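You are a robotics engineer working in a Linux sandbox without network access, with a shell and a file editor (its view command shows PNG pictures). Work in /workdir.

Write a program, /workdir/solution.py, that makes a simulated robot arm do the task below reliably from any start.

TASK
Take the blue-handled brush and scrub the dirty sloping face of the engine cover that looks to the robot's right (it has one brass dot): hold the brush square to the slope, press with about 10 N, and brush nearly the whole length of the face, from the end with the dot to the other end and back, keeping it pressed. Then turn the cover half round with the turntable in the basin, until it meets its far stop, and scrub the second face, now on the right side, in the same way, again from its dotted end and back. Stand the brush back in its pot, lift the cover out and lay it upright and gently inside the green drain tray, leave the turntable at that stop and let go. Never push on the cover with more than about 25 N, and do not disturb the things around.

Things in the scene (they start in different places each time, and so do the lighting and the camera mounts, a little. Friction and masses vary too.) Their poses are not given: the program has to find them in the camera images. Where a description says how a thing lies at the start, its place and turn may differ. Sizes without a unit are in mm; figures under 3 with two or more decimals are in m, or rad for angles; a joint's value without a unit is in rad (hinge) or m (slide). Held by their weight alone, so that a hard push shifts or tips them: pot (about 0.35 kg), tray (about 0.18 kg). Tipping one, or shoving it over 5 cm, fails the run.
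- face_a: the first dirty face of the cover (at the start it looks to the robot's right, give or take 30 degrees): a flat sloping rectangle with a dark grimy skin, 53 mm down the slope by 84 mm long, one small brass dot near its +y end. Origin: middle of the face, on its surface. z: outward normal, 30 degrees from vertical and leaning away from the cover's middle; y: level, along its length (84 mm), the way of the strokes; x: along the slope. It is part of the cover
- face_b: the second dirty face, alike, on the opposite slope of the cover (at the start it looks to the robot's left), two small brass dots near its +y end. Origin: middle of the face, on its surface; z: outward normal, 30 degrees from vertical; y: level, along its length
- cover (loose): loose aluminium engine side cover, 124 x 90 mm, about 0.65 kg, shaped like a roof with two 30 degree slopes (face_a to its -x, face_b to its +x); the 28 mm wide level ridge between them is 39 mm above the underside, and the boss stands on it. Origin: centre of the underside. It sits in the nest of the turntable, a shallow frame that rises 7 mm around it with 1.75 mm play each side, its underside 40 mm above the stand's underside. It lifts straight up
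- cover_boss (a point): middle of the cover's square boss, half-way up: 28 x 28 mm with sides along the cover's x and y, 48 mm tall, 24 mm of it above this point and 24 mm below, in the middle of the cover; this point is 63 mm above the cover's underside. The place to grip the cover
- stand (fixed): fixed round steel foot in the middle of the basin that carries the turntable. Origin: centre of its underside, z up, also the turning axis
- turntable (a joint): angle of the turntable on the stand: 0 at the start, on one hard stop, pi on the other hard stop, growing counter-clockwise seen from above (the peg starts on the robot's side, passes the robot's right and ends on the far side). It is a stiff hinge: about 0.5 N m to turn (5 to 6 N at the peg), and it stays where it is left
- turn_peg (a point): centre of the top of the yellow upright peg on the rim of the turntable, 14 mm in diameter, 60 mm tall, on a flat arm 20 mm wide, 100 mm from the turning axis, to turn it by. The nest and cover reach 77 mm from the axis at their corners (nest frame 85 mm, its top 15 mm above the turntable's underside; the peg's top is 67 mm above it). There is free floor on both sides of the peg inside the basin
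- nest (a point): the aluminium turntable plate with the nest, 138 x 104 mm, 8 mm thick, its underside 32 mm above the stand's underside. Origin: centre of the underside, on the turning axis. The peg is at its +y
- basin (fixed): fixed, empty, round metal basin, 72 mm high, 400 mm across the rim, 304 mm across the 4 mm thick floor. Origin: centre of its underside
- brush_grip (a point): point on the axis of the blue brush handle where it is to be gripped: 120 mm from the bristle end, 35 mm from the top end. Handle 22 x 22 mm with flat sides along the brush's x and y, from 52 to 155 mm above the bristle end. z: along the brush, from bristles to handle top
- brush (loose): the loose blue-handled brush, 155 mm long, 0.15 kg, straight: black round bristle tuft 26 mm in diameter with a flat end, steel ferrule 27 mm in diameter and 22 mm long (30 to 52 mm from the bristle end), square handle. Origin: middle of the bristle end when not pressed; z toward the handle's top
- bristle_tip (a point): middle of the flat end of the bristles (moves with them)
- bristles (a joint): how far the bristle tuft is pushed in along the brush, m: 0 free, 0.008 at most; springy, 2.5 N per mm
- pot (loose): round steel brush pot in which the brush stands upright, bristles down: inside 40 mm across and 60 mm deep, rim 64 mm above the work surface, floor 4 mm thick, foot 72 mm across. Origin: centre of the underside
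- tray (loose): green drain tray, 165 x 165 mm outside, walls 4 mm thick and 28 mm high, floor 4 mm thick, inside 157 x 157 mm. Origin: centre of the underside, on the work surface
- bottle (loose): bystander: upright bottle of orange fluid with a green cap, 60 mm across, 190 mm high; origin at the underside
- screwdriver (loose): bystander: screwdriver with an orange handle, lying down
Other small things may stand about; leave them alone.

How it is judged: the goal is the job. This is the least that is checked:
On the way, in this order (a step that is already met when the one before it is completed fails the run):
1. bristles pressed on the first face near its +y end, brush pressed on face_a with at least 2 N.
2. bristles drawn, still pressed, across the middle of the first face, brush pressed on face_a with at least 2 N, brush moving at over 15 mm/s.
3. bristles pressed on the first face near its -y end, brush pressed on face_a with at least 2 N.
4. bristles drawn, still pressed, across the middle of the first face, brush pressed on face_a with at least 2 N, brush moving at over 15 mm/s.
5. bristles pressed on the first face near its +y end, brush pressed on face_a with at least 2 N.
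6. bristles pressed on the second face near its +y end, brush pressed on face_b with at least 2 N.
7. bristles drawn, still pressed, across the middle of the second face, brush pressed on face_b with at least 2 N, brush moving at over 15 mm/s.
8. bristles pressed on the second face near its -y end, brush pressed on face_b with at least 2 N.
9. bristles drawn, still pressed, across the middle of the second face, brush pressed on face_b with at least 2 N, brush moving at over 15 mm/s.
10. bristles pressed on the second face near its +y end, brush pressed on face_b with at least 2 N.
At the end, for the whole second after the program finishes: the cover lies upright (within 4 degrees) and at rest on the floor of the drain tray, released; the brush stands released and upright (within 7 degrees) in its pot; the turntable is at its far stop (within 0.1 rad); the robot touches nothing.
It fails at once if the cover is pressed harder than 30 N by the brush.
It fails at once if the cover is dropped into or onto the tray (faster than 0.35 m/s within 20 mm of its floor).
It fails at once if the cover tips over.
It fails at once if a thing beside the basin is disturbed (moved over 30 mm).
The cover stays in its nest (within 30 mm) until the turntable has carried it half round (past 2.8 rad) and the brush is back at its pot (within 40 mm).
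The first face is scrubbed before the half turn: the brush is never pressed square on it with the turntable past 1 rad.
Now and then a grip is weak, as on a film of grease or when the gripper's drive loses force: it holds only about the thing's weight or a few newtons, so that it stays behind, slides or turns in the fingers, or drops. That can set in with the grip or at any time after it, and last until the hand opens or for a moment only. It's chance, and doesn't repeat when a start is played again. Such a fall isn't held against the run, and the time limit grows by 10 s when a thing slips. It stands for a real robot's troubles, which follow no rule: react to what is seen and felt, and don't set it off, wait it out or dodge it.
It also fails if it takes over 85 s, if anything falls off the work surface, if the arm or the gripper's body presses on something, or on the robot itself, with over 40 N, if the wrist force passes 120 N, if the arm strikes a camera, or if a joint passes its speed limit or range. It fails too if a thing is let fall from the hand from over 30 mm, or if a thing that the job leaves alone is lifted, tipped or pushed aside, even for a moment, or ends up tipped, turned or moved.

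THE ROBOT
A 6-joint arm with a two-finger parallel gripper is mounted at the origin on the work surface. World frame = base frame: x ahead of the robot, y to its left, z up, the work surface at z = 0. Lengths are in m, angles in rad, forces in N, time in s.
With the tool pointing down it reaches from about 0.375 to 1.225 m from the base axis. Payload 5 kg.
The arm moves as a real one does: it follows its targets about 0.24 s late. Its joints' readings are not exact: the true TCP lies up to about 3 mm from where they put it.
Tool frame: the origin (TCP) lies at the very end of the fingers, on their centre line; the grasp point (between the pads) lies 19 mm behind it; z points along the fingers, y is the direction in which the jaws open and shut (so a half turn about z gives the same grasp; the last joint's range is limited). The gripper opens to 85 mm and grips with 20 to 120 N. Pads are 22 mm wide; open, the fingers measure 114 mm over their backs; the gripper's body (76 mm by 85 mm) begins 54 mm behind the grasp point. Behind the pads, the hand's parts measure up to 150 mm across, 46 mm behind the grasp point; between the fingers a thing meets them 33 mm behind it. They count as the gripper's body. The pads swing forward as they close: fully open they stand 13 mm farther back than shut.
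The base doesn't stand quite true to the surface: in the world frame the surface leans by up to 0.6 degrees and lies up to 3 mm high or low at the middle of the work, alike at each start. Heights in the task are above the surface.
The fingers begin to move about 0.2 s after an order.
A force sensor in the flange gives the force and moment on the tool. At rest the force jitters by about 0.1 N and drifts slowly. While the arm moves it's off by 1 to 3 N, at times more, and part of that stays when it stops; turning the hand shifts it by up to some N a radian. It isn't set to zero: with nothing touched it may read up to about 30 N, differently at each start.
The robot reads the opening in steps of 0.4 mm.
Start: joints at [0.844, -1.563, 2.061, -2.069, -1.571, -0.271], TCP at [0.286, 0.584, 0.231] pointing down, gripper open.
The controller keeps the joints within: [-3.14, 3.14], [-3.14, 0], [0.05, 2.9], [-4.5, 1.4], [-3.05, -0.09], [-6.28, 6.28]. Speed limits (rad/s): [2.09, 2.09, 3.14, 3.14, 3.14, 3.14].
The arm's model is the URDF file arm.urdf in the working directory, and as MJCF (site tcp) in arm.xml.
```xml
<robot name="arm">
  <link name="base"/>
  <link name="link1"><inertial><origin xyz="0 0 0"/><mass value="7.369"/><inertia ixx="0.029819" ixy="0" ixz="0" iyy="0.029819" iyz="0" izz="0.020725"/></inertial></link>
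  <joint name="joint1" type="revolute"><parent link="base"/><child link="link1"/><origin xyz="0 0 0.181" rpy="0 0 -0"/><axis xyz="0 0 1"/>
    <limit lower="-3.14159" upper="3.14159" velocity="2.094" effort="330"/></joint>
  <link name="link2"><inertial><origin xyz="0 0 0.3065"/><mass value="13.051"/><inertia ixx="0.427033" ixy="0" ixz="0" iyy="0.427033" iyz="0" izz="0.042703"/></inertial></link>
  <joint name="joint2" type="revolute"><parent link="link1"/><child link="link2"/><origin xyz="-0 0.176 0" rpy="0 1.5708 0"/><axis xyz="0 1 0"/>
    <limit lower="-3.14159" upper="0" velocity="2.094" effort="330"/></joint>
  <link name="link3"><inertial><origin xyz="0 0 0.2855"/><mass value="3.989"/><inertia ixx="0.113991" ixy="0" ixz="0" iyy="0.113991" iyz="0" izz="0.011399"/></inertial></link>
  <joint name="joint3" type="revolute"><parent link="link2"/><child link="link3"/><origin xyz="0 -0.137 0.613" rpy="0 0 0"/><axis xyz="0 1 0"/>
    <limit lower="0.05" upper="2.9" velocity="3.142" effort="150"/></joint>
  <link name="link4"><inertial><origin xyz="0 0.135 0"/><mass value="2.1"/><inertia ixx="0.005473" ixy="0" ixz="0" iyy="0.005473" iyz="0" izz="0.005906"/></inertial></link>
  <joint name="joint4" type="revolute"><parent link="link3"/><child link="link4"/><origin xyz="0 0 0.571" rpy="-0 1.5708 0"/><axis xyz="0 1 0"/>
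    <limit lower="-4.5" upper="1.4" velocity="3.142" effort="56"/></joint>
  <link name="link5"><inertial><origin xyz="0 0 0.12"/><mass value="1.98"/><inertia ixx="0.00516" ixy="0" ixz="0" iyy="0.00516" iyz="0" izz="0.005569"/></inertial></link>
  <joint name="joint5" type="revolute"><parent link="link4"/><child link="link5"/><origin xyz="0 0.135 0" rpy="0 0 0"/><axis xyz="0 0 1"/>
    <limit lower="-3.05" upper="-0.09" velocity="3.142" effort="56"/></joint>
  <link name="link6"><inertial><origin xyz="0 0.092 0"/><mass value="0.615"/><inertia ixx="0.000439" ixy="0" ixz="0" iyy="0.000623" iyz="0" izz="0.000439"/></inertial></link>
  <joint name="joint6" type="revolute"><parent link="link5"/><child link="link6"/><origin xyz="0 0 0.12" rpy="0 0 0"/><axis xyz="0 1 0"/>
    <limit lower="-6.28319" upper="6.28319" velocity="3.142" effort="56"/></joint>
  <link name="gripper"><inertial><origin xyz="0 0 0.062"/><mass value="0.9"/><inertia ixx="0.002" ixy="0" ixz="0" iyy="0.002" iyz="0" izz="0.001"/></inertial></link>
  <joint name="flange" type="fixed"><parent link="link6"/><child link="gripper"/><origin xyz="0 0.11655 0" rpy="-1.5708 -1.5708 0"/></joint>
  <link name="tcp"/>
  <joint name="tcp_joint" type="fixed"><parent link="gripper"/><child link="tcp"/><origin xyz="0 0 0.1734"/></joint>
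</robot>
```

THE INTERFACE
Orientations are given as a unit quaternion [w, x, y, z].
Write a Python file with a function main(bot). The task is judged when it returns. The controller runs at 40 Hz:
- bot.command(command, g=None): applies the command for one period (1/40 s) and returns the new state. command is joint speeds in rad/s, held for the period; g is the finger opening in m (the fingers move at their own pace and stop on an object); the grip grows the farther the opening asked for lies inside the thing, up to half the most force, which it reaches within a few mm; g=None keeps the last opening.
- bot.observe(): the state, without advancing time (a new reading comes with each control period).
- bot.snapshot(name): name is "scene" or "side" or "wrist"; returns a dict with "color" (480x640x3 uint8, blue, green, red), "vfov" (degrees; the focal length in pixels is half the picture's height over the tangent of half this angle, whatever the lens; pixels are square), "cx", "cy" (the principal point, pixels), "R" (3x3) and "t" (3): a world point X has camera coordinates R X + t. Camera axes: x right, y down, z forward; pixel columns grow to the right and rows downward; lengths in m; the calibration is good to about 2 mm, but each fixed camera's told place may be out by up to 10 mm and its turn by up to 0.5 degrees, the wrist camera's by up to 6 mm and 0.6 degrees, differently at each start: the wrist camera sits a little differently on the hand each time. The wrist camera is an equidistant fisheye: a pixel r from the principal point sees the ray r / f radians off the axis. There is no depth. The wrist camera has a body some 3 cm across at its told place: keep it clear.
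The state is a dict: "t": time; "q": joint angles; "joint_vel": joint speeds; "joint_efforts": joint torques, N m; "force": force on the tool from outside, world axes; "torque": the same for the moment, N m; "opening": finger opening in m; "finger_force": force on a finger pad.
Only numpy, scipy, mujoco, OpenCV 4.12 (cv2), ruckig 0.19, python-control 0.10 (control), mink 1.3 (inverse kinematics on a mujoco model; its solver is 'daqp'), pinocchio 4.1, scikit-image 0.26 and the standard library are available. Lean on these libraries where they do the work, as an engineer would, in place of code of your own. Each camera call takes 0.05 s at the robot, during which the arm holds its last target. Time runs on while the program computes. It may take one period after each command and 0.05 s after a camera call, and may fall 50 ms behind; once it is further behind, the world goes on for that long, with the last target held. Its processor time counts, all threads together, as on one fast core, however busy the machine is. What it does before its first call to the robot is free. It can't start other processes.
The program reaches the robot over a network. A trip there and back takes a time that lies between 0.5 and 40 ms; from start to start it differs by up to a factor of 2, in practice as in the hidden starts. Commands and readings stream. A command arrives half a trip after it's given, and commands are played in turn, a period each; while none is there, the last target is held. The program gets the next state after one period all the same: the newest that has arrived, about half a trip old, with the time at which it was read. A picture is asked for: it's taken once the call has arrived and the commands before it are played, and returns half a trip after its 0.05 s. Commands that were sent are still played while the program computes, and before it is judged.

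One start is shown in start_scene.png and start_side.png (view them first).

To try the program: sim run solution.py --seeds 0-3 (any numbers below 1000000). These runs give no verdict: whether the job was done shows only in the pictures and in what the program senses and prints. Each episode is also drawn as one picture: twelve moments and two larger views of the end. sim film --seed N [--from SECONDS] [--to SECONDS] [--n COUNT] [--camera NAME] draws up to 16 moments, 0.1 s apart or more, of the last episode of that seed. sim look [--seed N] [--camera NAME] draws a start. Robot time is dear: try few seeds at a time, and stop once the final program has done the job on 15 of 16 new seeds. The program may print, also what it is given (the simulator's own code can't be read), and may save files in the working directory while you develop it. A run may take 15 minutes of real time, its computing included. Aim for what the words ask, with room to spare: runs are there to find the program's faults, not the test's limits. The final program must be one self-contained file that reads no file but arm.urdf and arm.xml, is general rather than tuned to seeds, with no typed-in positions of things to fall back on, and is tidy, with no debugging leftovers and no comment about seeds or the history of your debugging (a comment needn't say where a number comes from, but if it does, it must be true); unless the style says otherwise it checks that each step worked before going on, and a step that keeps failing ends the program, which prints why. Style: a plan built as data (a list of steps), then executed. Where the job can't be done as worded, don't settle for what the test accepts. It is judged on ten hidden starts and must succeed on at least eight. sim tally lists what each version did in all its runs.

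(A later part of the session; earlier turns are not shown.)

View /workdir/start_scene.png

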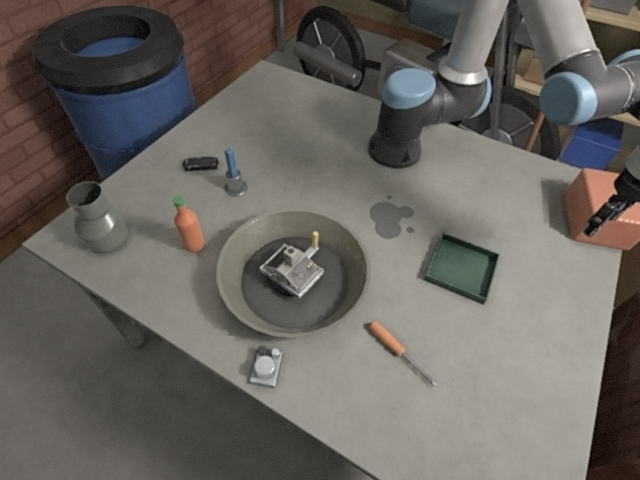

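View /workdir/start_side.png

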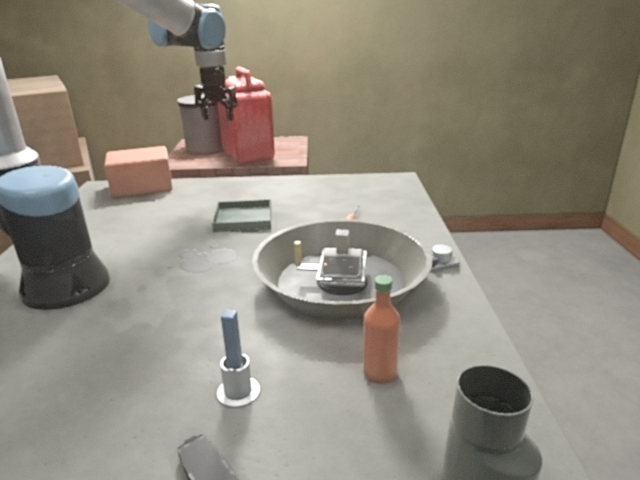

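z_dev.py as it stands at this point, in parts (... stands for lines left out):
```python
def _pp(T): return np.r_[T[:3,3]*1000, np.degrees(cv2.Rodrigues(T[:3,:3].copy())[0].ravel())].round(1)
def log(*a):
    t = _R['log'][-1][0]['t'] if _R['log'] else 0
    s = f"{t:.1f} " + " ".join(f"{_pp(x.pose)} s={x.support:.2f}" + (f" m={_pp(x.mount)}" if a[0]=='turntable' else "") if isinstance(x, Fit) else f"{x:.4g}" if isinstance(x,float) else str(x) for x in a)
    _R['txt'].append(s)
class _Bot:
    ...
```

```bash
cd /workdir; cat > a_head.py <<'E'
"""Scrub both faces of the engine cover, return the brush and lay the cover in the drain tray.

The job is a list of steps (PLAN, at the end) that execute() works through. Each step checks its own
result; when one fails, its recovery steps run and it is tried again. The scene camera gives rough
places. The wrist camera, whose mounting error is estimated on the way, gives exact ones by fitting
edge models of the parts. Contacts are made by feel.
"""
from collections import deque, namedtuple

import cv2
import mujoco
import numpy as np

cv2.setNumThreads(1)

# ---------------------------------------------------------------- dimensions (m, rad, N, s)

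PERIOD = 1 / 40
SPEED_LIMITS = np.array([2.09, 2.09, 3.14, 3.14, 3.14, 3.14])
GRASP_DEPTH = 0.019                 # of the grasp point behind the TCP
FLOOR = 0.004                       # thickness in the basin, the pot and the tray
BASIN_FLOOR, BASIN_RIM, BASIN_HEIGHT = 0.152, 0.200, 0.072
POT_HEIGHT = 0.064
TRAY_INSIDE, TRAY_HEIGHT = 0.157, 0.028
NEST_HEIGHT = 0.044                 # of the cover's underside above the work surface

# In the cover's frame, which is also used for the turntable.
COVER_SIZE = (0.124, 0.090)
SLOPE = np.radians(30)
FACE_MIDDLE = (0.037, 0.026)        # |x| and z
BOSS_MIDDLE, BOSS_TOP, BOSS_WIDTH = 0.063, 0.087, 0.028
PEG_ARM, PEG_RADIUS, PEG_TOP = 0.100, 0.007, 0.059

# In the brush's frame.
HANDLE_WIDTH, HANDLE_SPAN, BRUSH_GRIP = 0.022, (0.052, 0.155), 0.120
TUFT_RADIUS = 0.013

UP = np.array([0.0, 0.0, 1.0])


class StepFailed(Exception):
    """A step did not have the effect it should."""


def require(condition, problem):
    if not condition:
        raise StepFailed(problem)


# ---------------------------------------------------------------- geometry

def rotation(vector):
    return cv2.Rodrigues(np.asarray(vector, float))[0]


def frame(position=(0, 0, 0), turn=(0, 0, 0)):
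    """Homogeneous transform from a position and a rotation vector."""
    pose = np.eye(4)
    pose[:3, :3], pose[:3, 3] = rotation(turn), position
    return pose


def spin(angle):
    return frame(turn=(0, 0, angle))


def transform(pose, points):
    return points @ pose[:3, :3].T + pose[:3, 3]


def relative(base, pose):
    return np.linalg.inv(base) @ pose


def shifted(pose, offset):
    """The pose moved along the world's axes."""
    return frame(offset) @ pose


def at_height(pose, height):
    return shifted(pose, UP * (height - pose[2, 3]))


def heading(pose):
    return np.arctan2(pose[1, 0], pose[0, 0])


def lean(pose):
    """Angle between the pose's z axis and that of the frame it is given in."""
    return np.arccos(np.clip(pose[2, 2], -1, 1))


def wrap(angle, period=2 * np.pi):
    return (angle + period / 2) % period - period / 2


def nearest_turn(pose, yaw, period):
    """The pose turned about its own z by whole periods so that its heading is nearest to `yaw`."""
    return pose @ spin(yaw + wrap(heading(pose) - yaw, period) - heading(pose))


def unit(vectors):
    return vectors / (np.linalg.norm(vectors, axis=-1, keepdims=True) + 1e-12)


def steps(limit, step):
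    """Even steps from -limit to +limit."""
    return np.linspace(-limit, limit, round(2 * limit / step) + 1)


def grid(*axes):
    return np.stack(np.meshgrid(*axes, indexing="ij"), -1).reshape(-1, len(axes))


def level_grid(limit, step, heights=(0.0,)):
    return grid(steps(limit, step), steps(limit, step), heights)


def rectangle(length, width, z=0.0):
    return np.array([(x * length / 2, y * width / 2, z) for x, y in ((1, 1), (-1, 1), (-1, -1), (1, -1))])


def circle(radius, z, count=24):
    angles = np.arange(count) * 2 * np.pi / count
    return np.stack([radius * np.cos(angles), radius * np.sin(angles), np.full(count, z)], 1)


def face_frame(side):
    """Face a (side -1) or b (side +1) in the cover's frame: z outward, y toward the dotted end."""
    return frame((side * FACE_MIDDLE[0], 0, FACE_MIDDLE[1]), (0, side * SLOPE, 0))


FLIP = frame(turn=(np.pi, 0, 0))    # from a frame with z up to a tool pointing down it

E
cat > b_vision.py <<'E'

# ---------------------------------------------------------------- pictures and edge models

class View:
    """A picture with its camera model and lighting-independent colour channels."""

    def __init__(self, shot, fisheye, correction):
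        self.fisheye = fisheye
        self.focal = 240 / np.tan(np.radians(shot["vfov"]) / 2)
        self.centre = np.array([shot["cx"], shot["cy"]])
        told = frame(shot["t"])
        told[:3, :3] = shot["R"]
        self.camera = correction @ told
        self.eye = np.linalg.inv(self.camera)[:3, 3]
        colour = cv2.GaussianBlur(shot["color"].astype(np.float32), (0, 0), 0.9)
        balance = np.median((colour[::8, ::8] + 5) / (colour[::8, ::8, 1:2] + 5), axis=(0, 1))
        b, g, r = cv2.split(colour / balance.astype(np.float32))
        light = (b + g + r) / 3 + 15
        yellow = (2 * np.minimum(r, g) - np.maximum(r, g) / 2 - 1.5 * b) / np.median(light[::8, ::8])
        self.channels = {
            "grey": np.log(light),
            "blue": np.clip((b - r) / light - 0.03, 0, 0.4) / 0.4,
            "green": np.clip((g - np.maximum(r, b)) / light - 0.02, 0, 0.15) / 0.15,
            "yellow": np.clip(yellow - 0.1, 0, 0.4) / 0.4,
            "orange": np.clip((r - g) / light - 0.1, 0, 0.3) / 0.3,
        }

    def project(self, points, correction=np.eye(4)):
        local = transform(correction @ self.camera, points)
        sideways, depth = local[..., :2], local[..., 2:]
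        if not self.fisheye:
            return self.centre + self.focal * sideways / depth
        radius = np.hypot(sideways[..., :1], sideways[..., 1:]) + 1e-12
        return self.centre + self.focal * np.arctan2(radius, depth) * sideways / radius

    def onto_level(self, pixels, height):
        """Where the rays through these pixels meet a level plane."""
        sideways = (pixels - self.centre) / self.focal
        if self.fisheye:
            sideways = unit(sideways) * np.tan(np.linalg.norm(sideways, axis=1, keepdims=True))
        rays = np.c_[sideways, np.ones(len(pixels))] @ self.camera[:3, :3]
        return self.eye + rays * (height - self.eye[2]) / rays[:, 2:]

    def sample(self, channel, pixels):
        """Channel values at an (n, m, 2) array of pixels."""
        return cv2.remap(self.channels[channel], pixels.astype(np.float32), None, cv2.INTER_LINEAR,
                         borderMode=cv2.BORDER_REPLICATE)


# Samples along edges, in a part's frame. `sign` is +1 where the channel is higher on the inward
# side, -1 where it is lower and 0 where it may be either.
Edges = namedtuple("Edges", "points along inward channel sign")


def subset(edges, chosen):
    return Edges(*(column[chosen] for column in edges[:3]), *edges[3:])


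def sample_lines(lines, spacing):
    """Points and directions along straight lines; short ones get closer samples."""
    points, along = [], []
    for start, end in lines:
        length = np.linalg.norm(end - start)
        count = max(1, int(length / spacing), min(12, int(length / 0.002)))
        points.append(start + np.outer((np.arange(count) + 0.5) / count, end - start))
        along.append(np.tile((end - start) / length, (count, 1)))
    return np.vstack(points), np.vstack(along)


def outline(corners, channel, sign, spacing=0.005):
    """Edges of a flat convex polygon."""
    points, along = sample_lines(zip(corners, np.roll(corners, -1, 0)), spacing)
    inward = corners.mean(0) - points
    inward = unit(inward - along * np.sum(inward * along, 1, keepdims=True))
    return Edges(points, along, inward, channel, sign)


def silhouette(section, top, eye, channel, sign=1, spacing=0.005):
    """Edges that bound a convex upright prism seen from `eye`, without those of its base."""
    count = len(section)
    lid = np.c_[section[:, :2], np.full(count, top)]
    normals = np.cross(np.roll(section, -1, 0) - section, UP)
    seen = np.sum(normals * (eye - section), 1) > 0
    lines = [(section[i], lid[i]) for i in range(count) if seen[i] != seen[i - 1]]
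    lines += [(lid[i], lid[(i + 1) % count]) for i in range(count) if seen[i] != (eye[2] > top)]
    points, along = sample_lines(lines, spacing)
    inward = unit(np.cross(along, points - eye))
    inward *= np.sign(np.sum(inward * ((section.mean(0) + lid.mean(0)) / 2 - points), 1, keepdims=True))
    return Edges(points, along, inward, channel, sign)


def handle_faces():
    """Outward normal and edges of the handle's top and of its four sides."""
    width, (bottom, top) = HANDLE_WIDTH - 0.001, HANDLE_SPAN
    faces = [(UP, outline(rectangle(width, width, top - 0.0005), "blue", 1))]
    for turn in np.arange(4) * np.pi / 2:
        side = spin(turn) @ frame((width / 2, 0, (bottom + top) / 2), (0, np.pi / 2, 0))
        faces.append((side[:3, 2], outline(transform(side, rectangle(top - bottom, width)), "blue", 1)))
    return faces


# A model gives the edges of a part as seen from an eye in the part's frame. Sizes are those that
# show in the wrist camera's pictures.
HANDLE_FACES = handle_faces()
SKIN_EDGES = [outline(transform(face_frame(side), rectangle(0.047, 0.077)), "grey", -1) for side in (-1, 1)]
BOSS_DISC = outline(circle(0.008, BOSS_TOP + 0.0005), "grey", -1)
NEST_EDGES = outline(rectangle(0.1355, 0.102, 0.007), "grey", 1, 0.008)
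POT_EDGES = [outline(circle(radius, z, 48), "grey", sign) for radius, z, sign in
             ((0.036, 0.0, 0), (0.023, POT_HEIGHT - FLOOR, 1), (0.020, POT_HEIGHT - FLOOR, -1))]


def cover_model(eye):
    return SKIN_EDGES + [BOSS_DISC]


def turntable_model(eye):
    peg = silhouette(circle(PEG_RADIUS, 0.012, 16) + (0, PEG_ARM, 0), PEG_TOP, eye, "yellow")
    return cover_model(eye) + [NEST_EDGES, peg]


def handle_model(eye):
    """The border of those faces of the handle that are seen squarely enough to look blue."""
    facing = [(normal, edges) for normal, edges in HANDLE_FACES
              if normal @ unit(eye - edges.points.mean(0)) > 0.15]
    return [subset(edges, np.all([edges.inward @ normal > -0.5 for normal, _ in facing], 0))
            for _, edges in facing]


def brush_model(eye):
    """The handle and the sides of the ferrule and tuft."""
    head = silhouette(circle(TUFT_RADIUS, 0.002, 16), HANDLE_SPAN[0], eye, "grey", 0)
    return handle_model(eye) + [subset(head, np.abs(head.along[:, 2]) > 0.5)]


def pot_model(eye):
    """In the frame of a brush that stands in the pot's middle."""
    return POT_EDGES


def tray_model(eye):
    return [silhouette(rectangle(0.161, 0.161), 0.0245, eye, "green", spacing=0.008)]


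def edge_pixels(view, edges, pose, correction=np.eye(4)):
    """Where edge samples appear, and their inward normals in the picture."""
    at, ahead, inside = view.project(transform(pose, np.stack(
        [edges.points, edges.points + 1e-3 * edges.along, edges.points + 1e-3 * edges.inward])), correction)
    normals = unit((ahead - at)[:, ::-1] * (1, -1))
    return at, normals * np.sign(np.sum(normals * (inside - at), 1, keepdims=True))


def contrast(edges, difference):
    return difference * edges.sign if edges.sign else np.abs(difference)


def match_edges(view, edges, inset, pose, correction, reach):
    """Look up to `reach` pixels to either side of each edge sample for the real edge."""
    at, normals = edge_pixels(view, edges._replace(points=edges.points + inset * edges.inward), pose, correction)
    offsets = steps(reach + 1, 0.5)
    profile = view.sample(edges.channel, at[:, None] + offsets[:, None] * normals[:, None])
    strength, offsets = contrast(edges, profile[:, 2:] - profile[:, :-2]), offsets[1:-1]
    middle = strength[:, 1:-1]
    peaks = (middle >= strength[:, :-2]) & (middle > strength[:, 2:]) & (middle > 0.05)
    best = np.argmax(peaks * middle * np.exp(-0.5 * (offsets[1:-1] / reach) ** 2), 1)
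    rows = np.arange(len(at))
    before, peak, after = (strength[rows, best + i] for i in range(3))
    offset = offsets[best + 1] + 0.25 * (before - after) / np.minimum(before - 2 * peak + after, -1e-6)
    found = peaks[rows, best] & np.all((at > 4) & (at < (636, 476)), 1)
    return edges.points[found], edges.inward[found], (at + offset[:, None] * normals)[found], normals[found]


def visible_edges(model, view, pose):
    return [edges for edges in model(transform(np.linalg.inv(pose), view.eye)) if len(edges.points)]


Fit = namedtuple("Fit", "pose correction support")


def fit(model, views, guess, spread, shrink=0.0, camera_spread=(0,) * 6, reaches=(8, 5, 3, 2, 2)):
    """Refine a part's pose, and a correction to the camera's, until the edges line up.

    `spread` is the uncertainty of the guess along and about the part's own axes, and `shrink` that of
    the outline's size: colour fades toward a part's edges, which makes it look smaller than it is.
    `support` in the result is the share of the model's edge samples that lie on an edge.
    """
    spread = np.r_[shrink, spread, camera_spread]
    basis = np.diag(spread)[spread > 0]

    def unpack(z):
        v = z @ basis
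        return v[0], guess @ frame(v[1:4], v[4:7]), frame(v[7:10], v[10:])

    def residuals(z, matches):
        inset, pose, correction = unpack(z)
        return np.concatenate([
            np.sum((view.project(transform(pose, points + inset * inward), correction) - pixels) * normals, 1)
            for view, (points, inward, pixels, normals) in matches])

    z = np.zeros(len(basis))
    for reach in reaches:
        inset, pose, correction = unpack(z)
        matches, total = [], 0
        for view in views:
            parts = visible_edges(model, view, pose)
            total += sum(len(edges.points) for edges in parts)
            found = [match_edges(view, edges, inset, pose, correction, reach) for edges in parts]
            matches.append((view, [np.concatenate(column) for column in zip(*found)]))
        error = residuals(z, matches)
        jacobian = np.stack([residuals(z + 1e-3 * e, matches) - error for e in np.eye(len(z))], 1) / 1e-3
        step = np.zeros(len(z))
        for _ in range(4):
            weighted = jacobian.T * 0.3 / (1 + ((error + jacobian @ step) / (0.3 * reach)) ** 2)
            step = -np.linalg.solve(weighted @ jacobian + np.eye(len(z)), weighted @ error + z)
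        z = z + step
    return Fit(*unpack(z)[1:], np.sum(np.abs(residuals(z, matches)) < 1.2) / total)


def search(model, views, poses, offsets, blur):
    """Each pose at the one of the offsets where its edges show best; the best of them first.

    `blur` is the distance, in metres, to either side of an edge at which the picture is compared.
    """
    ranked = []
    for pose in poses:
        score = 0
        for view in views:
            pixels = blur * view.focal / np.linalg.norm(view.eye - pose[:3, 3])
            for edges in visible_edges(model, view, pose):
                edges = subset(edges, slice(None, None, 2))
                normals = max(pixels, 1.5) * edge_pixels(view, edges, pose)[1]
                at = view.project(transform(pose, edges.points) + offsets[:, None])
                difference = view.sample(edges.channel, at + normals) - view.sample(edges.channel, at - normals)
                score = score + np.clip(contrast(edges, difference), -0.3, 0.6).sum(1)
        ranked.append((score.max(), shifted(pose, offsets[score.argmax()])))
    return [pose for _, pose in sorted(ranked, key=lambda entry: -entry[0])]


def best_fit(model, views, guesses, spread, **options):
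    return max((fit(model, views, guess, spread, **options) for guess in guesses), key=lambda found: found.support)


def rough_places(view):
    """Turntable, brush, tray and bottle to within a few centimetres, from the scene camera."""
    places = grid(np.arange(0.2, 0.95, 0.006), np.arange(-0.65, 0.65, 0.006), [0.0])
    places = places[np.abs(np.linalg.norm(places, axis=1) - 0.66) < 0.31]

    def values(channel, where, points):
        return view.sample(channel, view.project(where[:, None] + points))

    def best(name, where, score, least):
        require(score.max() > least, f"cannot see the {name}")
        return where[score >= 0.95 * score.max()].mean(0)

    def post(channel, where, bottom, top, clear=0.03):
        """Score for an upright post of this colour that ends within `clear` to either side."""
        axis = grid([0.0], [0.0], np.linspace(bottom, top, 6))
        left, middle, right = (values(channel, where, axis + d * view.camera[0, :3]).mean(1)
                               for d in (-clear, 0, clear))
        return middle - np.maximum(left, right)

    def floor_edge(where, blur):
        """Score for the basin's round floor, which is darker than its wall."""
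        outside, inside = (values("grey", where, circle(BASIN_FLOOR + d, 0.008, 32)) for d in (blur, -blur))
        return np.clip(outside - inside, -0.15, 0.15).mean(1)

    sparse = places[::5]
    brush = best("brush", places, post("blue", places, 0.07, 0.155), 0.08)
    tray = best("tray", sparse, values("green", sparse, level_grid(0.055, 0.0275, [0.015])).mean(1), 0.15)
    bottle = best("bottle", sparse, post("orange", sparse, 0.0, 0.16, 0.06), -1)
    basin = best("basin", sparse, floor_edge(sparse, 0.018), 0.05)
    near = places[np.linalg.norm(places - basin, axis=1) < 0.03]
    basin = best("basin", near, floor_edge(near, 0.007), 0.05)
    near = places[np.abs(np.linalg.norm(places - basin, axis=1) - PEG_ARM) < 0.02]
    to_peg = best("peg", near, post("yellow", near, NEST_HEIGHT, NEST_HEIGHT + PEG_TOP), 0.1) - basin
    turntable = frame(basin + UP * NEST_HEIGHT, UP * np.arctan2(-to_peg[0], to_peg[1]))
    return turntable, frame(brush + UP * FLOOR), frame(tray), frame(bottle)


def lying_handle(view, near, height=0.025):
    """Middle and direction, on a level plane, of the handle-sized blue patch nearest to a place."""
    count, labels, stats, _ = cv2.connectedComponentsWithStats((view.channels["blue"] > 0.45).astype(np.uint8))
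    patches = []
    for label in 1 + np.flatnonzero(stats[1:, cv2.CC_STAT_AREA] > 250):
        points = view.onto_level(np.argwhere(labels == label)[::3, ::-1], height)
        middle = points.mean(0)
        _, sizes, axes = np.linalg.svd(points - middle, full_matrices=False)
        length, width = sizes[:2] * np.sqrt(12 / len(points))
        if 0.03 < length < 0.17 and 0.008 < width < 0.05 and np.linalg.norm(middle - near[:3, 3]) < 0.4:
            patches.append((middle, axes[0]))
    return min(patches, key=lambda patch: np.linalg.norm(patch[0] - near[:3, 3]), default=None)

E
python3 - <<'E'
s=open('c_arm.py').read()
s=s.replace('''    """A tool pose as position, tilt (two components) and the yaw nearest to `near_yaw`."""''','''    """A tool pose as position, tilt (two components) and yaw, near `near_yaw` if the wrist can turn so far."""''')
s=s.replace('''    return np.r_[pose[:3, 3], tilt[:2], near_yaw + wrap(yaw - near_yaw)]''','''    yaw = near_yaw + wrap(yaw - near_yaw)
    return np.r_[pose[:3, 3], tilt[:2], yaw if -3.4 < yaw < 4.9 else wrap(yaw)]''')
s=s.replace("frame(turn=(0, 0, vector[5]))","spin(vector[5])")
s=s.replace('''        self.forces = deque([self.state["force"]], maxlen=4)
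        self.watch = None
''','''        self.forces = deque([self.state["force"]] * 16, maxlen=16)
        self.last_grip = self.vector      # where the fingers last pressed on something
''')
s=s.replace('''        """Force on the tool over the last few periods; it includes the sensor's offset."""
        return np.mean(self.forces, 0)
''','''        """Force on the tool over the last few periods; it includes the sensor's offset."""
        return np.mean(list(self.forces)[-3:], 0)

    def pushed(self, limit):
        """A test that is true once the force differs by `limit` from what it is now."""
        rest = self.force
        return lambda: np.linalg.norm(self.force - rest) > limit

    def jolted(self, limit=15.0):
        """True on a sudden change of force; the offset changes only slowly as the hand turns."""
        return np.linalg.norm(self.force - np.mean(list(self.forces)[:4], 0)) > limit
''')
s=s.replace('''        if np.any(q < self.model.jnt_range[:, 0] + 0.03) or np.any(q > self.model.jnt_range[:, 1] - 0.03):
            raise StepFailed("a joint would leave its range")
''','''        low, high = self.model.jnt_range.T
        require(np.all((q > low + 0.05) & (q < high - 0.05)), "a joint would leave its range")
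''')
s=s.replace('''        self.forces.append(self.state["force"])
''','''        self.forces.append(self.state["force"])
        if self.state["finger_force"] > 1 and self.state["opening"] > 0.015:
            self.last_grip = vector
''')
s=s.replace('''    def creep(self, offset, speed, until):
        """Move steadily by up to `offset`. True if `until` ended it."""
        start, duration = self.vector, np.linalg.norm(offset) / speed
        return self.follow(lambda t: start + np.r_[offset, 0, 0, 0] * t / duration, duration, until)
''','''    def approach(self, *poses, pace, limit, problem):
        """Move without turning the hand much; on meeting anything, back off and fail."""
        start = self.target
        if self.move(*poses, pace=pace, until=self.pushed(limit)):
            self.move(shifted(self.target, 0.02 * unit((start - self.target)[:3, 3])))
            raise StepFailed(problem)

    def touch_down(self, depth, speed, force):
        """Sink steadily until something bears `force`, and take back what the lag added. True if it did."""
        start, rest = self.vector, self.force
        touched = self.follow(lambda t: start - np.r_[UP * speed * t, 0, 0, 0], depth / speed,
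                              lambda: (self.force - rest)[2] > force)
        self.follow(lambda t, end=self.vector: end + np.r_[UP * speed * t, 0, 0, 0], 0.1)
        return touched
''')
s=s[:s.index('\n    def picture')]+"\n"
open('c_arm.py','w').write(s)
E
cat > d_job.py <<'E'

# ---------------------------------------------------------------- the job

PRESS, PRESS_LIMIT, BRISTLE_STIFFNESS = 10.0, 18.0, 2500.0
STROKE, STROKE_TIME = 0.032, 1.6    # the tuft's middle travels from +STROKE to -STROKE and back
TRAVEL_HEIGHT = 0.26                # of the TCP
FIRM_GRIP = 45.0                    # a sound grip reads about 60 N
OPEN = 0.06
BRUSH_GRASP = frame(UP * (BRUSH_GRIP - GRASP_DEPTH)) @ FLIP            # the tool in the part's frame
COVER_GRASP = frame(UP * (BOSS_MIDDLE + 0.002 - GRASP_DEPTH)) @ spin(np.pi / 2) @ FLIP

# Uncertainties along and about a part's axes.
ON_SURFACE = (0.01, 0.01, 0.003, 0.006, 0.006, 0.2)
IN_POT = (0.004, 0.004, 0.003, 0.06, 0.06, 0.2)
IN_FINGERS = (0.004, 0.001, 0.004, 0.005, 0.06, 0.01)
ANYHOW = (0.01, 0.01, 0.01, 0.15, 0.15, 0.15)
WRIST_MOUNT = (0.003, 0.003, 0.003, 0.005, 0.005, 0.005)


def hand_points():
    """Points that fill the half-open hand, its camera and the wrist, in the tool's frame."""
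    def box(x, y, z):
        return grid(*(np.linspace(low, high, 2 + int((high - low) / 0.012)) for low, high in (x, y, z)))

    finger = np.vstack([box((-0.011, 0.011), (0.011, 0.033), (-0.04, 0)),
                        box((-0.02, 0.02), (0.02, 0.052), (-0.06, -0.045)),
                        box((-0.02, 0.02), (0.0, 0.068), (-0.11, -0.06))])
    body = [circle(0.045 if z > -0.19 else 0.06, z) for z in np.arange(-0.073, -0.35, -0.02)]
    return np.vstack([finger, finger * (1, -1, 1), box((0.045, 0.09), (-0.012, 0.032), (-0.17, -0.12)), *body])


HAND_POINTS = hand_points()


def viewpoint(place, height, yaw, short):
    """The tool pointing down, `short` before the place; the camera is 67 mm ahead of the tool."""
    return at_height(frame(place[:3, 3]), height) @ spin(yaw) @ frame((-short, 0, 0)) @ FLIP


class Job:
    """What is known about the scene, and the actions that the plan's steps call."""

    def __init__(self, bot):
        self.bot, self.arm = bot, Arm(bot)
        self.corrections = {name: np.eye(4) for name in ("scene", "side", "wrist")}
        self.first_shots = {}               # from the fixed cameras, kept until they are calibrated
        self.turntable = None               # on its first stop
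        self.angle = 0.0                    # by which it has been turned
        self.brush = self.first_brush = self.pot = self.cover = self.tray = self.bottle = None
        self.tray_view = None
        self.held = None                    # pose of the held thing in the tool's frame

    # ------------------------------------------------------------ helpers

    def picture(self, camera="wrist"):
        return View(self.bot.snapshot(camera), camera == "wrist", self.corrections[camera])

    def look(self):
        self.arm.wait()
        return self.picture()

    def travel(self, *poses, pace=1.0, height=TRAVEL_HEIGHT):
        """Rise, cross to above the first pose and go through the poses."""
        arm = self.arm
        route = [at_height(pose, height) for pose in (arm.target, poses[0]) if pose[2, 3] < height - 0.045]
        if arm.move(*route, *poses, pace=pace, overlap=0.5, until=arm.jolted):
            arm.move(shifted(arm.pose, UP * 0.03))
            raise StepFailed("the hand ran into something")

    def tool_for(self, pose):
        """The tool pose that puts the held thing at `pose`."""
        return pose @ np.linalg.inv(self.held)

    def holding(self, width):
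        return self.held is not None and abs(self.arm.state["opening"] - width) < 0.004

    def grip_firm(self, width):
        return self.holding(width) and self.arm.state["finger_force"] > FIRM_GRIP

    def grip(self, grasp, part, width, opening=OPEN):
        """Go in along the fingers to the grasp and close on the part."""
        self.arm.opening = opening
        self.arm.approach(grasp @ frame(UP * -0.05), grasp, pace=0.7, limit=8,
                          problem="the fingers met something on the way in")
        self.arm.wait(0.1)
        self.arm.set_fingers(0.0)
        self.held = relative(grasp, part)
        log("grip", self.arm.state["opening"], self.arm.state["finger_force"])
        if not self.grip_firm(width):
            self.let_go(opening)
            raise StepFailed("the fingers did not close firmly on it")

    def let_go(self, opening=OPEN):
        """Open the fingers and draw them back along their length."""
        self.held = None
        self.arm.set_fingers(opening)
        self.arm.move(self.arm.target @ frame(UP * -0.075))

    def clearance(self, tool):
        """Height of the hand above the known things under it; negative too near the robot's base."""
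        points = transform(tool, HAND_POINTS)

        def local(pose):
            return transform(np.linalg.inv(pose), points)[:, :2].T

        x, y = local(self.turntable @ spin(self.angle))
        radius = np.hypot(x, y)
        roof = np.clip(FACE_MIDDLE[1] + (FACE_MIDDLE[0] - np.abs(x)) * np.tan(SLOPE), 0.007, 0.04)
        ground = np.max([
            np.interp(radius, (BASIN_FLOOR, BASIN_RIM - 0.004, BASIN_RIM + 0.006, BASIN_RIM + 0.007),
                      (FLOOR, BASIN_HEIGHT, BASIN_HEIGHT, 0)),
            ((np.abs(x) < 0.073) & (np.abs(y) < 0.056)) * (NEST_HEIGHT + roof),
            (radius < 0.025) * (NEST_HEIGHT + BOSS_TOP),
            ((np.abs(x) < 0.014) & (y > 0) & (y < PEG_ARM + 0.015)) * NEST_HEIGHT,
            (np.hypot(x, y - PEG_ARM) < 0.015) * (NEST_HEIGHT + PEG_TOP),
            (np.hypot(*local(self.pot)) < 0.03) * POT_HEIGHT,
            (np.hypot(*local(self.bottle)) < 0.07) * 0.21,
            (np.abs(np.abs(local(self.tray)).max(0) - TRAY_INSIDE / 2) < 0.008) * TRAY_HEIGHT], 0)
        surface = self.turntable[2, 3] - NEST_HEIGHT
        wrist = transform(tool, UP * -0.29)
        return min(np.min(points[:, 2] - ground) - surface, np.hypot(*wrist[:2]) - 0.37)

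    # ------------------------------------------------------------ finding things

    def survey(self):
        self.first_shots = {camera: self.bot.snapshot(camera) for camera in ("scene", "side")}
        view = View(self.first_shots["scene"], False, np.eye(4))
        self.turntable, self.brush, self.tray, self.bottle = rough_places(view)
        log("bottle", self.bottle[:3, 3])

    def find_turntable(self):
        """Two views a quarter turn apart give both the turntable's pose and the camera's mount."""
        yaw = heading(self.turntable)
        self.travel(viewpoint(self.turntable, 0.23, yaw, 0.04))
        first = self.look()
        self.arm.move(viewpoint(self.turntable, 0.19, yaw - np.pi / 2, 0.04))
        second = self.look()
        turns = [self.turntable @ spin(turn) for turn in steps(0.3, 0.06)]
        guess = search(turntable_model, [first], turns, level_grid(0.04, 0.004), 0.0025)[0]
        guess = fit(turntable_model, [first], guess, ON_SURFACE).pose
        found = fit(turntable_model, [first, second], guess, ON_SURFACE, camera_spread=WRIST_MOUNT,
                    reaches=(14, 10, 6, 3, 2, 2))
        log("turntable", found)
        require(found.support > 0.6, "cannot make out the cover")
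        self.turntable = self.cover = found.pose
        self.corrections["wrist"] = found.correction

    def find_tray(self):
        self.travel(viewpoint(self.tray, TRAVEL_HEIGHT, heading(self.turntable), 0.02))
        self.tray_view = self.look()
        turns = [self.tray @ spin(turn) for turn in steps(0.8, 0.1)]
        guess = search(tray_model, [self.tray_view], turns, level_grid(0.054, 0.006), 0.004)[0]
        found = fit(tray_model, [self.tray_view], guess, ON_SURFACE, shrink=0.002)
        log("tray", found)
        require(found.support > 0.5, "cannot make out the tray")
        self.tray = found.pose

    def read_angle(self, view, angles):
        """Update the turntable's angle and the cover's pose from a view, trying these angles first."""
        turns = [self.turntable @ spin(angle) for angle in angles]
        guess = search(turntable_model, [view], turns, level_grid(0.002, 0.002), 0.002)[0]
        found = fit(turntable_model, [view], guess, (0.002, 0.002, 0.001, 0.002, 0.002, 0.05), reaches=(5, 3, 2, 2))
        require(found.support > 0.4, "cannot make out the turntable")
        self.angle = np.pi / 2 + wrap(heading(found.pose) - heading(self.turntable) - np.pi / 2)
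        self.cover = self.turntable @ spin(self.angle)
        log("angle", self.angle, found)

    def find_angle(self):
        self.travel(viewpoint(self.turntable, TRAVEL_HEIGHT, heading(self.turntable), 0.075))
        self.read_angle(self.look(), np.arange(-0.05, np.pi + 0.06, 0.04))

    # ------------------------------------------------------------ taking and returning the brush

    def take_brush(self):
        arm, yaw = self.arm, heading(self.turntable)
        spread = ON_SURFACE if self.pot is None else IN_POT
        arm.opening = OPEN
        self.travel(viewpoint(self.brush, 0.22, yaw, 0.06))
        above = self.look()
        turns = [self.brush @ spin(turn) for turn in steps(0.8, 0.2)]
        guess = search(handle_model, [above], turns, level_grid(0.042, 0.003), 0.004)[0]
        found = fit(handle_model, [above], guess, ON_SURFACE, shrink=0.001)
        log("brush1", found)
        require(found.support > 0.45, "cannot make out the brush")
        brush = nearest_turn(found.pose, yaw, np.pi / 2)
        arm.move(brush @ BRUSH_GRASP @ frame(UP * -0.07))
        views = [above, self.look()]
        found = fit(handle_model, views, brush, spread, shrink=0.001)
        log("brush2", found)
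        require(found.support > 0.4, "cannot make out the brush")
        self.brush = found.pose
        if self.pot is None:
            self.pot = self.first_brush = frame(self.brush[:3, 3])
        self.find_pot(views)
        self.grip(self.brush @ BRUSH_GRASP, self.brush, HANDLE_WIDTH)
        arm.move(arm.target @ frame(UP * -0.08), pace=0.8)
        arm.wait(0.15)
        self.check_brush(self.picture())

    def find_pot(self, views):
        found = fit(pot_model, views, self.pot, (0.003, 0.003, 0.0005, 0, 0, 0), reaches=(5, 3, 2, 2))
        log("pot", found)
        if found.support > 0.3:
            self.pot = found.pose

    def measure_hold(self, views, swing):
        """Fit the brush between the pads, where it can slide and turn by up to `swing`."""
        tool = self.arm.pose
        pivot = frame(UP * -GRASP_DEPTH)
        turns = [tool @ pivot @ frame(turn=(0, turn, 0)) @ relative(pivot, self.held) for turn in steps(swing, 0.04)]
        slides = grid(steps(0.008, 0.002), [0.0], np.arange(-0.04, 0.023, 0.002)) @ (tool @ self.held)[:3, :3].T
        guesses = search(brush_model, views, turns, slides, 0.002)[:3]
        found = best_fit(brush_model, views, guesses, IN_FINGERS, shrink=0.001, reaches=(4, 3, 2))
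        log("held", Fit(relative(tool @ self.held, found.pose), None, found.support))
        return relative(tool, found.pose), found.support

    def check_brush(self, view):
        require(self.holding(HANDLE_WIDTH), "the brush is not in the hand")
        require(self.grip_firm(HANDLE_WIDTH), "the grip on the brush is weak")
        held, support = self.measure_hold([view], 0.12)
        change = relative(self.held, held)
        require(support > 0.3 and np.linalg.norm(change[:3, 3]) < 0.007 and lean(change) < 0.07,
                "the brush has slipped in the fingers")

    def calibrate_fixed_cameras(self):
        """Correct their told poses by where they saw the brush standing at the start."""
        while self.first_shots:
            camera, shot = self.first_shots.popitem()
            view = View(shot, False, np.eye(4))
            turns = [self.first_brush @ spin(turn) for turn in steps(0.8, 0.4)]
            across = level_grid(0.03, 0.001) @ view.camera[:3, :3]
            seen = search(handle_model, [view], turns, across, 0.004)[0]
            seen = fit(handle_model, [view], seen, (0.002, 0.002, 0.002, 0, 0, 0.3), 0.001, reaches=(2, 2)).pose
            self.corrections[camera] = frame(view.camera[:3, :3] @ (seen - self.first_brush)[:3, 3])
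            log("fixed", camera, self.corrections[camera][:3, 3] * 1000)

    def standing_pose(self):
        """The tool pose that stands the brush in its pot, with room for the hand."""
        if lean(self.held @ FLIP) < 0.5:
            return self.tool_for(self.pot @ spin(heading(self.turntable)))
        options = [self.tool_for(self.pot @ spin(turn)) for turn in np.arange(0, 2 * np.pi, 0.15)]
        reach = np.hypot(*self.pot[:2, 3])
        options = [tool for tool in options if self.clearance(tool) > 0.012]
        require(options, "there is no room to stand the brush in its pot as it is held")
        return min(options, key=lambda tool: abs(np.hypot(*transform(tool, UP * -0.29)[:2]) - reach - 0.08)
                   + 0.2 * np.linalg.norm((self.turntable[:3, 3] - transform(tool, UP * -0.29))[:2]))

    def return_brush(self, slipped=False):
        """Stand the held brush in its pot. If it may have slipped, see first how it is held now."""
        arm = self.arm
        require(self.holding(HANDLE_WIDTH), "the brush is not in the hand")
        standing = self.standing_pose()
        if slipped:
            self.travel(shifted(standing, UP * (POT_HEIGHT + 0.045)), pace=0.7, height=TRAVEL_HEIGHT + 0.03)
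            self.calibrate_fixed_cameras()
            views = [self.look(), self.picture("side"), self.picture("scene")]
            require(self.holding(HANDLE_WIDTH), "the brush is not in the hand")
            self.held, support = self.measure_hold(views, 0.6)
            require(support > 0.25, "cannot make out how the brush is held")
            standing = self.tool_for(nearest_turn(self.pot, heading(arm.pose @ self.held), 1e-6))
            arm.move(shifted(standing, UP * (POT_HEIGHT + 0.008)), pace=0.6)
            arm.wait()
        else:
            self.travel(shifted(standing, UP * (POT_HEIGHT + 0.008)))
            self.check_brush(self.look())
        gap = 0.01 if slipped else 0.004
        arm.approach(shifted(standing, UP * gap), pace=0.45, limit=5, problem="the brush did not enter the pot")
        arm.wait(0.2)
        require(self.holding(HANDLE_WIDTH), "the brush is not in the hand")
        require(arm.touch_down(gap + 0.015, 0.01, 1.2), "the brush did not reach the pot's floor")
        log("stood", (arm.target - standing)[2, 3])
        self.brush = nearest_turn(self.pot, heading(arm.target @ self.held), 1e-6)
        self.let_go()

    def check_brush_stands(self):
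        """From where the hand let go of it."""
        found = fit(handle_model, [self.look()], self.brush, IN_POT, shrink=0.001, reaches=(12, 8, 5, 3, 2))
        log("standing", found)
        require(found.support > 0.45 and lean(found.pose) < np.radians(4.5), "the brush does not stand upright")

    def secure_brush(self):
        """After a mishap: get the brush into the pot, from the hand or from wherever it is."""
        if not self.holding(HANDLE_WIDTH):
            self.held, self.arm.opening = None, OPEN
            if self.brush_in_pot():
                return
            self.pick_up_brush(self.find_fallen_brush())
        self.return_brush(slipped=True)

    def brush_in_pot(self):
        self.travel(viewpoint(self.brush, 0.23, heading(self.turntable), 0.06))
        view = self.look()
        places = self.brush[:3, 3] + level_grid(0.027, 0.003, [HANDLE_SPAN[1]])
        blue = view.sample("blue", view.project(places[:, None] + level_grid(0.006, 0.006))).mean(1)
        log("inpot", float(blue.max()))
        return blue.max() > 0.6

    def find_fallen_brush(self):
        arm, yaw = self.arm, heading(self.turntable)
        for place in (to_pose(arm.last_grip), self.turntable, self.pot):
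            place = at_height(place, 0.0)
            self.travel(viewpoint(place, 0.33, yaw, 0.05))
            patch = lying_handle(self.look(), place)
            if patch is not None:
                break
        else:
            raise StepFailed("cannot find the brush")
        middle, direction = patch
        across = yaw + wrap(np.arctan2(direction[0], -direction[1]) - yaw, np.pi)
        views = []
        for short in (0.11, 0.01):
            arm.move(viewpoint(frame(middle), 0.22, across, short))
            views.append(self.look())
        middle, direction = lying_handle(views[0], frame(middle)) or patch
        centre = frame(UP * -np.mean(HANDLE_SPAN))
        poses = [frame(middle) @ spin(np.arctan2(direction[1], direction[0]) + turn + end)
                 @ frame(turn=(0, np.pi / 2 + rise, 0)) @ centre
                 for end in (0, np.pi) for turn in steps(0.12, 0.12) for rise in steps(0.8, 0.2)]
        ranked = search(brush_model, views, poses, level_grid(0.02, 0.005, np.arange(-0.015, 0.07, 0.01)), 0.004)
        guesses = [pose @ spin(roll) for pose in ranked[:4] for roll in (0, np.pi / 4)]
        found = best_fit(brush_model, views, guesses, ANYHOW, shrink=0.001)
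        log("fallen", found, found.pose[:3, 2])
        require(found.support > 0.35, "cannot make out how the brush lies")
        return found.pose

    def pick_up_brush(self, brush):
        """Grip the lying brush with level jaws, as nearly along its length as there is room for."""
        jaws = unit(np.cross(brush[:3, 2], UP))
        brush = brush.copy()
        brush[:3, 0], brush[:3, 1] = np.cross(jaws, brush[:3, 2]), jaws
        options = sorted(grid(np.radians(np.arange(0, 81, 5)), (0.12, 0.105, 0.09, 0.135), (0.019, 0.012, 0.007, 0.003)),
                         key=lambda o: o[0] + 8 * abs(o[1] - BRUSH_GRIP) - 30 * o[2])
        for angle, place, bite in options:
            grasp = brush @ frame(UP * place, (0, angle, 0)) @ frame(UP * -bite) @ FLIP
            if lean(grasp @ FLIP) < np.radians(42) and all(
                    self.clearance(grasp @ frame(UP * -back)) > 0.0015 for back in (0, 0.04, 0.08)):
                break
        else:
            raise StepFailed("the brush lies where the hand cannot take it")
        log("pickup", np.degrees(angle), place, bite, np.degrees(lean(grasp @ FLIP)))
        self.arm.opening = 0.045
        self.travel(grasp @ frame(UP * -0.08))
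        self.arm.wait()
        self.grip(grasp, brush, HANDLE_WIDTH, opening=0.045)

    # ------------------------------------------------------------ scrubbing and turning

    def scrub(self, side):
        """Press on the face that looks to the right and brush from its dotted end to the other and back."""
        arm = self.arm
        face = self.cover @ face_frame(side)
        depth = -0.006              # of the unpressed tuft's end below the face

        def brush_at(along, depth):
            return self.tool_for(face @ frame((0, along, -depth)) @ spin(0 if side < 0 else np.pi))

        def press(along, gain):
            nonlocal depth
            force = (arm.force - rest) @ face[:3, 2]
            require(self.grip_firm(HANDLE_WIDTH), "the grip on the brush is weak")
            require(force < PRESS_LIMIT, "the brush pressed too hard")
            depth += gain * PERIOD * (PRESS - force) / BRISTLE_STIFFNESS
            require(depth < 0.015, "the brush gave way instead of pressing")
            arm.aim(brush_at(along, depth))
            return force

        self.travel(brush_at(STROKE, -0.035), brush_at(STROKE, -0.012))
        self.check_brush(self.look())
        arm.move(brush_at(STROKE, depth))
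        arm.wait()
        rest = arm.force
        try:
            require(any(press(STROKE, 3.0) > PRESS - 0.6 for _ in range(round(5 / PERIOD))),
                    "the brush did not come to press")
            pressed, forces = depth, []
            for start in (STROKE, -STROKE):
                for time in np.arange(PERIOD, STROKE_TIME + 0.25, PERIOD):
                    forces.append(press(start * np.cos(np.pi * min(time / STROKE_TIME, 1)), 2.2))
                    require(forces[-1] > 0.45 * PRESS and depth - pressed < 0.004, "the brush did not stay pressed")
            log("scrub", depth, min(forces), float(np.mean(forces)), max(forces))
        finally:
            arm.move(arm.target @ frame(UP * -0.03), pace=0.8)
        arm.wait(0.15)
        self.read_angle(self.picture(), self.angle + steps(0.2, 0.04))

    def turn_to_stop(self):
        """Push the peg round with the flat of the handle, just below the fingers, until it stops."""
        arm = self.arm
        if self.angle > np.pi - 0.04:
            return
        # The brush leans forward so that its ferrule and tuft stay clear of the peg and its arm.
        contact = frame((PEG_RADIUS, PEG_ARM, PEG_TOP), (0, -np.radians(10), 0))
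        brush = contact @ frame((HANDLE_WIDTH / 2, 0, GRASP_DEPTH + 0.017 - BRUSH_GRIP)) @ spin(-np.pi / 2)

        def pusher(angle):
            return self.tool_for(self.turntable @ spin(angle) @ brush)

        def push(angle_at, duration, until):
            ended = arm.follow(lambda t: to_vector(pusher(angle_at(t)), arm.vector[5]), duration,
                               lambda: until() or not self.grip_firm(HANDLE_WIDTH))
            require(self.grip_firm(HANDLE_WIDTH), "the grip on the brush is weak")
            return ended

        start, near_stop = self.angle - 0.14, np.pi - 0.03
        self.travel(shifted(pusher(start), UP * 0.1))
        self.check_brush(self.look())
        arm.approach(pusher(start), pace=0.7, limit=12, problem="the brush met something beside the peg")
        try:
            duration = 1.5 + 0.75 * (near_stop - start)
            jammed = push(lambda t: start + (near_stop - start) * smooth(t / duration), duration, arm.jolted)
            require(not jammed, "the turntable jammed")
            arm.wait(0.2)
            rest = arm.force
            ahead = (self.turntable @ spin(np.pi))[:3, 0]
            stopped = push(lambda t: near_stop + 0.08 * t, 2.2, lambda: (arm.force - rest) @ ahead > 6)
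            log("turn", arm.vector[5] - heading(pusher(0)), (arm.force - rest) @ ahead)
            require(stopped, "the turntable did not meet its stop")
        finally:
            away = self.turntable @ spin(-0.1) @ relative(self.turntable, arm.target)
            arm.move(away, at_height(away, TRAVEL_HEIGHT - 0.02))
        self.read_angle(self.look(), np.pi + steps(0.2, 0.04))
        require(self.angle > np.pi - 0.04, "the turntable is short of its stop")

    # ------------------------------------------------------------ the cover

    def take_cover(self):
        arm = self.arm
        arm.opening = OPEN
        grasp = nearest_turn(self.cover, arm.vector[5] - np.pi / 2, np.pi) @ COVER_GRASP
        self.travel(grasp @ frame((-0.03, 0, -0.08)))
        found = fit(cover_model, [self.look()], self.cover, (0.004, 0.004, 0.003, 0.02, 0.02, 0.05))
        log("cover", found)
        require(found.support > 0.45, "cannot make out the cover")
        self.cover = nearest_turn(found.pose, heading(grasp) - np.pi / 2, np.pi)
        grasp = self.cover @ COVER_GRASP
        self.grip(grasp, self.cover, BOSS_WIDTH)
        arm.move(shifted(grasp, UP * 0.012), pace=0.5)
        arm.wait(0.15)
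        if not (self.grip_firm(BOSS_WIDTH) and self.cover_in_place(self.picture())):
            arm.move(grasp, pace=0.3, until=arm.pushed(12))
            self.let_go()
            raise StepFailed("the cover did not come up with the hand")

    def cover_in_place(self, view):
        """Measure how the cover hangs in the fingers; true if it has not slid much."""
        tool = self.arm.pose
        expected = tool @ self.held
        poses = [expected @ frame(UP * BOSS_MIDDLE, (turn, 0, 0)) @ frame(UP * -BOSS_MIDDLE) for turn in steps(0.12, 0.06)]
        guess = search(cover_model, [view], poses, np.outer(np.arange(-0.036, 0.005, 0.002), expected[:3, 2]), 0.002)[0]
        found = fit(cover_model, [view], guess, (0.002, 0.003, 0.003, 0.04, 0.01, 0.02), reaches=(6, 4, 2, 2))
        change = relative(expected, found.pose)
        log("heldcover", Fit(change, None, found.support))
        if found.support > 0.35 and (np.linalg.norm(change[:3, 3]) > 0.003 or lean(change) > 0.03):
            self.held = relative(tool, found.pose)
        return found.support > 0.35 and change[2, 3] > -0.006

    def lay_cover(self):
        arm = self.arm

        def lying():
            yaw = heading(arm.target @ self.held)
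            return self.tool_for(nearest_turn(self.tray, yaw, np.pi / 2) @ frame(UP * FLOOR))

        def lost():
            return not self.holding(BOSS_WIDTH)

        above = shifted(lying(), UP * 0.11)
        arm.move(at_height(arm.target, above[2, 3]), above, shifted(lying(), UP * 0.04), pace=0.7, overlap=0.25,
                 until=arm.jolted)
        view = self.look()
        require(not lost(), "the cover has dropped from the hand")
        require(np.linalg.norm((arm.target - above)[:2, 3]) < 0.002, "the cover ran into something")
        found = fit(tray_model, [self.tray_view, view], self.tray, ON_SURFACE, shrink=0.002)
        log("tray2", found)
        require(found.support > 0.4, "cannot make out the tray")
        self.tray = found.pose
        self.cover_in_place(view)
        arm.approach(shifted(lying(), UP * 0.007), pace=0.35, limit=5, problem="the cover met the tray too early")
        arm.wait()
        require(not lost(), "the cover has dropped from the hand")
        touched = arm.touch_down(0.016, 0.005, 2.5)
        log("laid", (arm.target - lying())[2, 3], touched)
        require(touched or not self.grip_firm(BOSS_WIDTH), "the cover did not reach the tray's floor")
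        self.cover = arm.target @ self.held
        self.let_go()

    def cover_in_tray(self):
        inside = relative(self.tray, self.cover)
        corners = transform(inside, rectangle(*COVER_SIZE))
        return lean(inside) < np.radians(3) and inside[2, 3] < 0.015 and np.abs(corners[:, :2]).max() < TRAY_INSIDE / 2 + 0.002

    def check_cover_lies(self):
        """From where the hand let go of it."""
        found = fit(cover_model, [self.look()], self.cover, (0.004, 0.004, 0.004, 0.03, 0.03, 0.05))
        log("lying", found)
        require(found.support > 0.45, "cannot make out the cover")
        self.cover = found.pose
        require(self.cover_in_tray(), "the cover does not lie flat in the tray")

    def find_cover(self):
        """After a mishap: find the cover, level or not, near where it was last gripped."""
        arm = self.arm
        if self.holding(BOSS_WIDTH):
            return
        self.held, arm.opening = None, OPEN
        place, yaw = at_height(to_pose(arm.last_grip), 0.0), arm.vector[5]
        self.travel(viewpoint(place, 0.3, yaw, 0.06))
        above = self.look()
        turns = [frame(place[:3, 3]) @ spin(turn) for turn in np.arange(0, np.pi, 0.13)]
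        rough = search(cover_model, [above], turns, level_grid(0.15, 0.006, (0.01, 0.05)), 0.003)
        arm.move(viewpoint(rough[0], 0.22, yaw, 0.02))
        views = [above, self.look()]
        tilted = [pose @ frame(turn=(*tilt, 0)) for pose in rough[:3] for tilt in grid(steps(0.6, 0.2), steps(0.6, 0.2))]
        ranked = search(cover_model, views, tilted, level_grid(0.02, 0.005, steps(0.04, 0.01)), 0.003)
        found = best_fit(cover_model, views, ranked[:6], ANYHOW, reaches=(12, 8, 5, 3, 2, 2))
        log("dropped", found)
        require(found.support > 0.45, "cannot find the cover")
        self.cover = found.pose

    def retake_cover(self):
        if not self.holding(BOSS_WIDTH):
            self.take_cover()


# ---------------------------------------------------------------- the plan

Step = namedtuple("Step", "name action arguments recovery", defaults=((), ()))
ATTEMPTS = 3

SECURE_BRUSH = Step("get the brush back into its pot", Job.secure_brush)
TAKE_BRUSH = Step("take the brush", Job.take_brush, recovery=[SECURE_BRUSH])
RETURN_BRUSH = Step("stand the brush in its pot", Job.return_brush, recovery=[SECURE_BRUSH, TAKE_BRUSH])
REGRIP_BRUSH = [SECURE_BRUSH, TAKE_BRUSH, Step("read the turntable's angle", Job.find_angle)]
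TURN = Step("turn the turntable to its far stop", Job.turn_to_stop, recovery=REGRIP_BRUSH)
FIND_COVER = Step("find the cover again", Job.find_cover)
RETAKE_COVER = [FIND_COVER, Step("take the cover again", Job.retake_cover, recovery=[FIND_COVER])]
LAY_COVER = Step("lay the cover in the tray", Job.lay_cover, recovery=RETAKE_COVER)

PLAN = [
    Step("survey the scene", Job.survey),
    Step("find the turntable", Job.find_turntable),
    Step("find the tray", Job.find_tray),
    TAKE_BRUSH,
    Step("scrub the first face", Job.scrub, (-1,), REGRIP_BRUSH),
    TURN,
    Step("scrub the second face", Job.scrub, (+1,), REGRIP_BRUSH + [TURN]),
    TURN._replace(name="keep the turntable at its far stop"),
    RETURN_BRUSH,
    Step("check that the brush stands", Job.check_brush_stands, recovery=[SECURE_BRUSH, TAKE_BRUSH, RETURN_BRUSH]),
    Step("take the cover", Job.take_cover, recovery=[FIND_COVER]),
    LAY_COVER,
    Step("check that the cover lies in the tray", Job.check_cover_lies, recovery=RETAKE_COVER + [LAY_COVER]),
]


class GaveUp(Exception):
    """A step kept failing."""


def execute(job, plan):
    for step in plan:
        for attempt in range(1, ATTEMPTS + 1):
            try:
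                step.action(job, *step.arguments)
                log("DONE", step.name)
                break
            except StepFailed as problem:
                print(f"{job.arm.state['t']:.1f} s: could not {step.name}: {problem}")
                log("FAIL", step.name, problem)
                if attempt == ATTEMPTS:
                    raise GaveUp(f"could not {step.name} in {ATTEMPTS} tries: {problem}") from problem
            execute(job, step.recovery)


def main(bot):
    job = Job(bot)
    try:
        execute(job, PLAN)
        print(f"{job.arm.state['t']:.1f} s: the job is done")
    except GaveUp as reason:
        print(f"Stopped: {reason}")
    job.arm.wait()
E
sed -i 's/_pp(x.mount)/_pp(x.correction)/' z_dev.py
python3 - <<'E'
s=open('dbg.py').read()
a=s.index('def draw');b=s.index('def mont')
s=s[:a]+'''def draw(shot,model,pose,mount=np.eye(4),S=3,size=(230,230),fish=True):
    v=View(shot,fish,mount);im=cv2.resize(shot['color'],None,fx=S,fy=S,interpolation=cv2.INTER_CUBIC);P=[]
    for e in visible_edges(model,v,pose):
        at,n=edge_pixels(v,e,pose);P.append(at)
        for a in at:cv2.circle(im,tuple(np.round((a+.5)*S-.5).astype(int).tolist()),1,(0,0,255),-1)
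    P=np.vstack(P);c=(P.min(0)+P.max(0))/2
    return cv2.getRectSubPix(im,(size[0]*S,size[1]*S),tuple((c*S).tolist()))
'''+s[b:]
open('dbg.py','w').write(s)
E
cat > t.py <<'E'
from dbg import *
import re
log=lambda *a:None
exec(open('c_arm.py').read()+open('d_job.py').read())
def nums(t,k):
    l=[x for x in t if x.split()[1]==k][0];return [np.array(b.split(),float) for b in re.findall(r'\[([^\]]*)\]',l)]
F=lambda v:frame(v[:3]/1000,np.radians(v[3:]))
for f in sorted(glob.glob('d/s_*.pkl')):
    o=pickle.load(open(f,'rb'));r=rough_places(View(o['scene'],False,np.eye(4)));print(*[pp(x)[:2].round() for x in r])
for f in sorted(glob.glob('d/r_*_0.pkl')):
    o=pickle.load(open(f,'rb'));m=F(nums(o['txt'],'turntable')[1])
    class B:
        def observe(s):return o['log'][0][0]
    J=Job(B());out=[]
    for s in o['shots']:
        if s['n']=='wrist' and abs(s['s']['opening']-.0214)<.001:
            J.arm.state=s['s'];J.held=np.linalg.inv(BRUSH_GRASP);v=View(s,True,m);t=time.time();h,su=J.measure_hold([v],.12);c=relative(J.held,h)
            out.append('(%4.1f %4.1f %4.1f° %.2f)'%(c[0,3]*1e3,c[2,3]*1e3,np.degrees(lean(c)),su))
    print(f[4:10],*out,round(time.time()-t,2))
E
python3 t.py
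```

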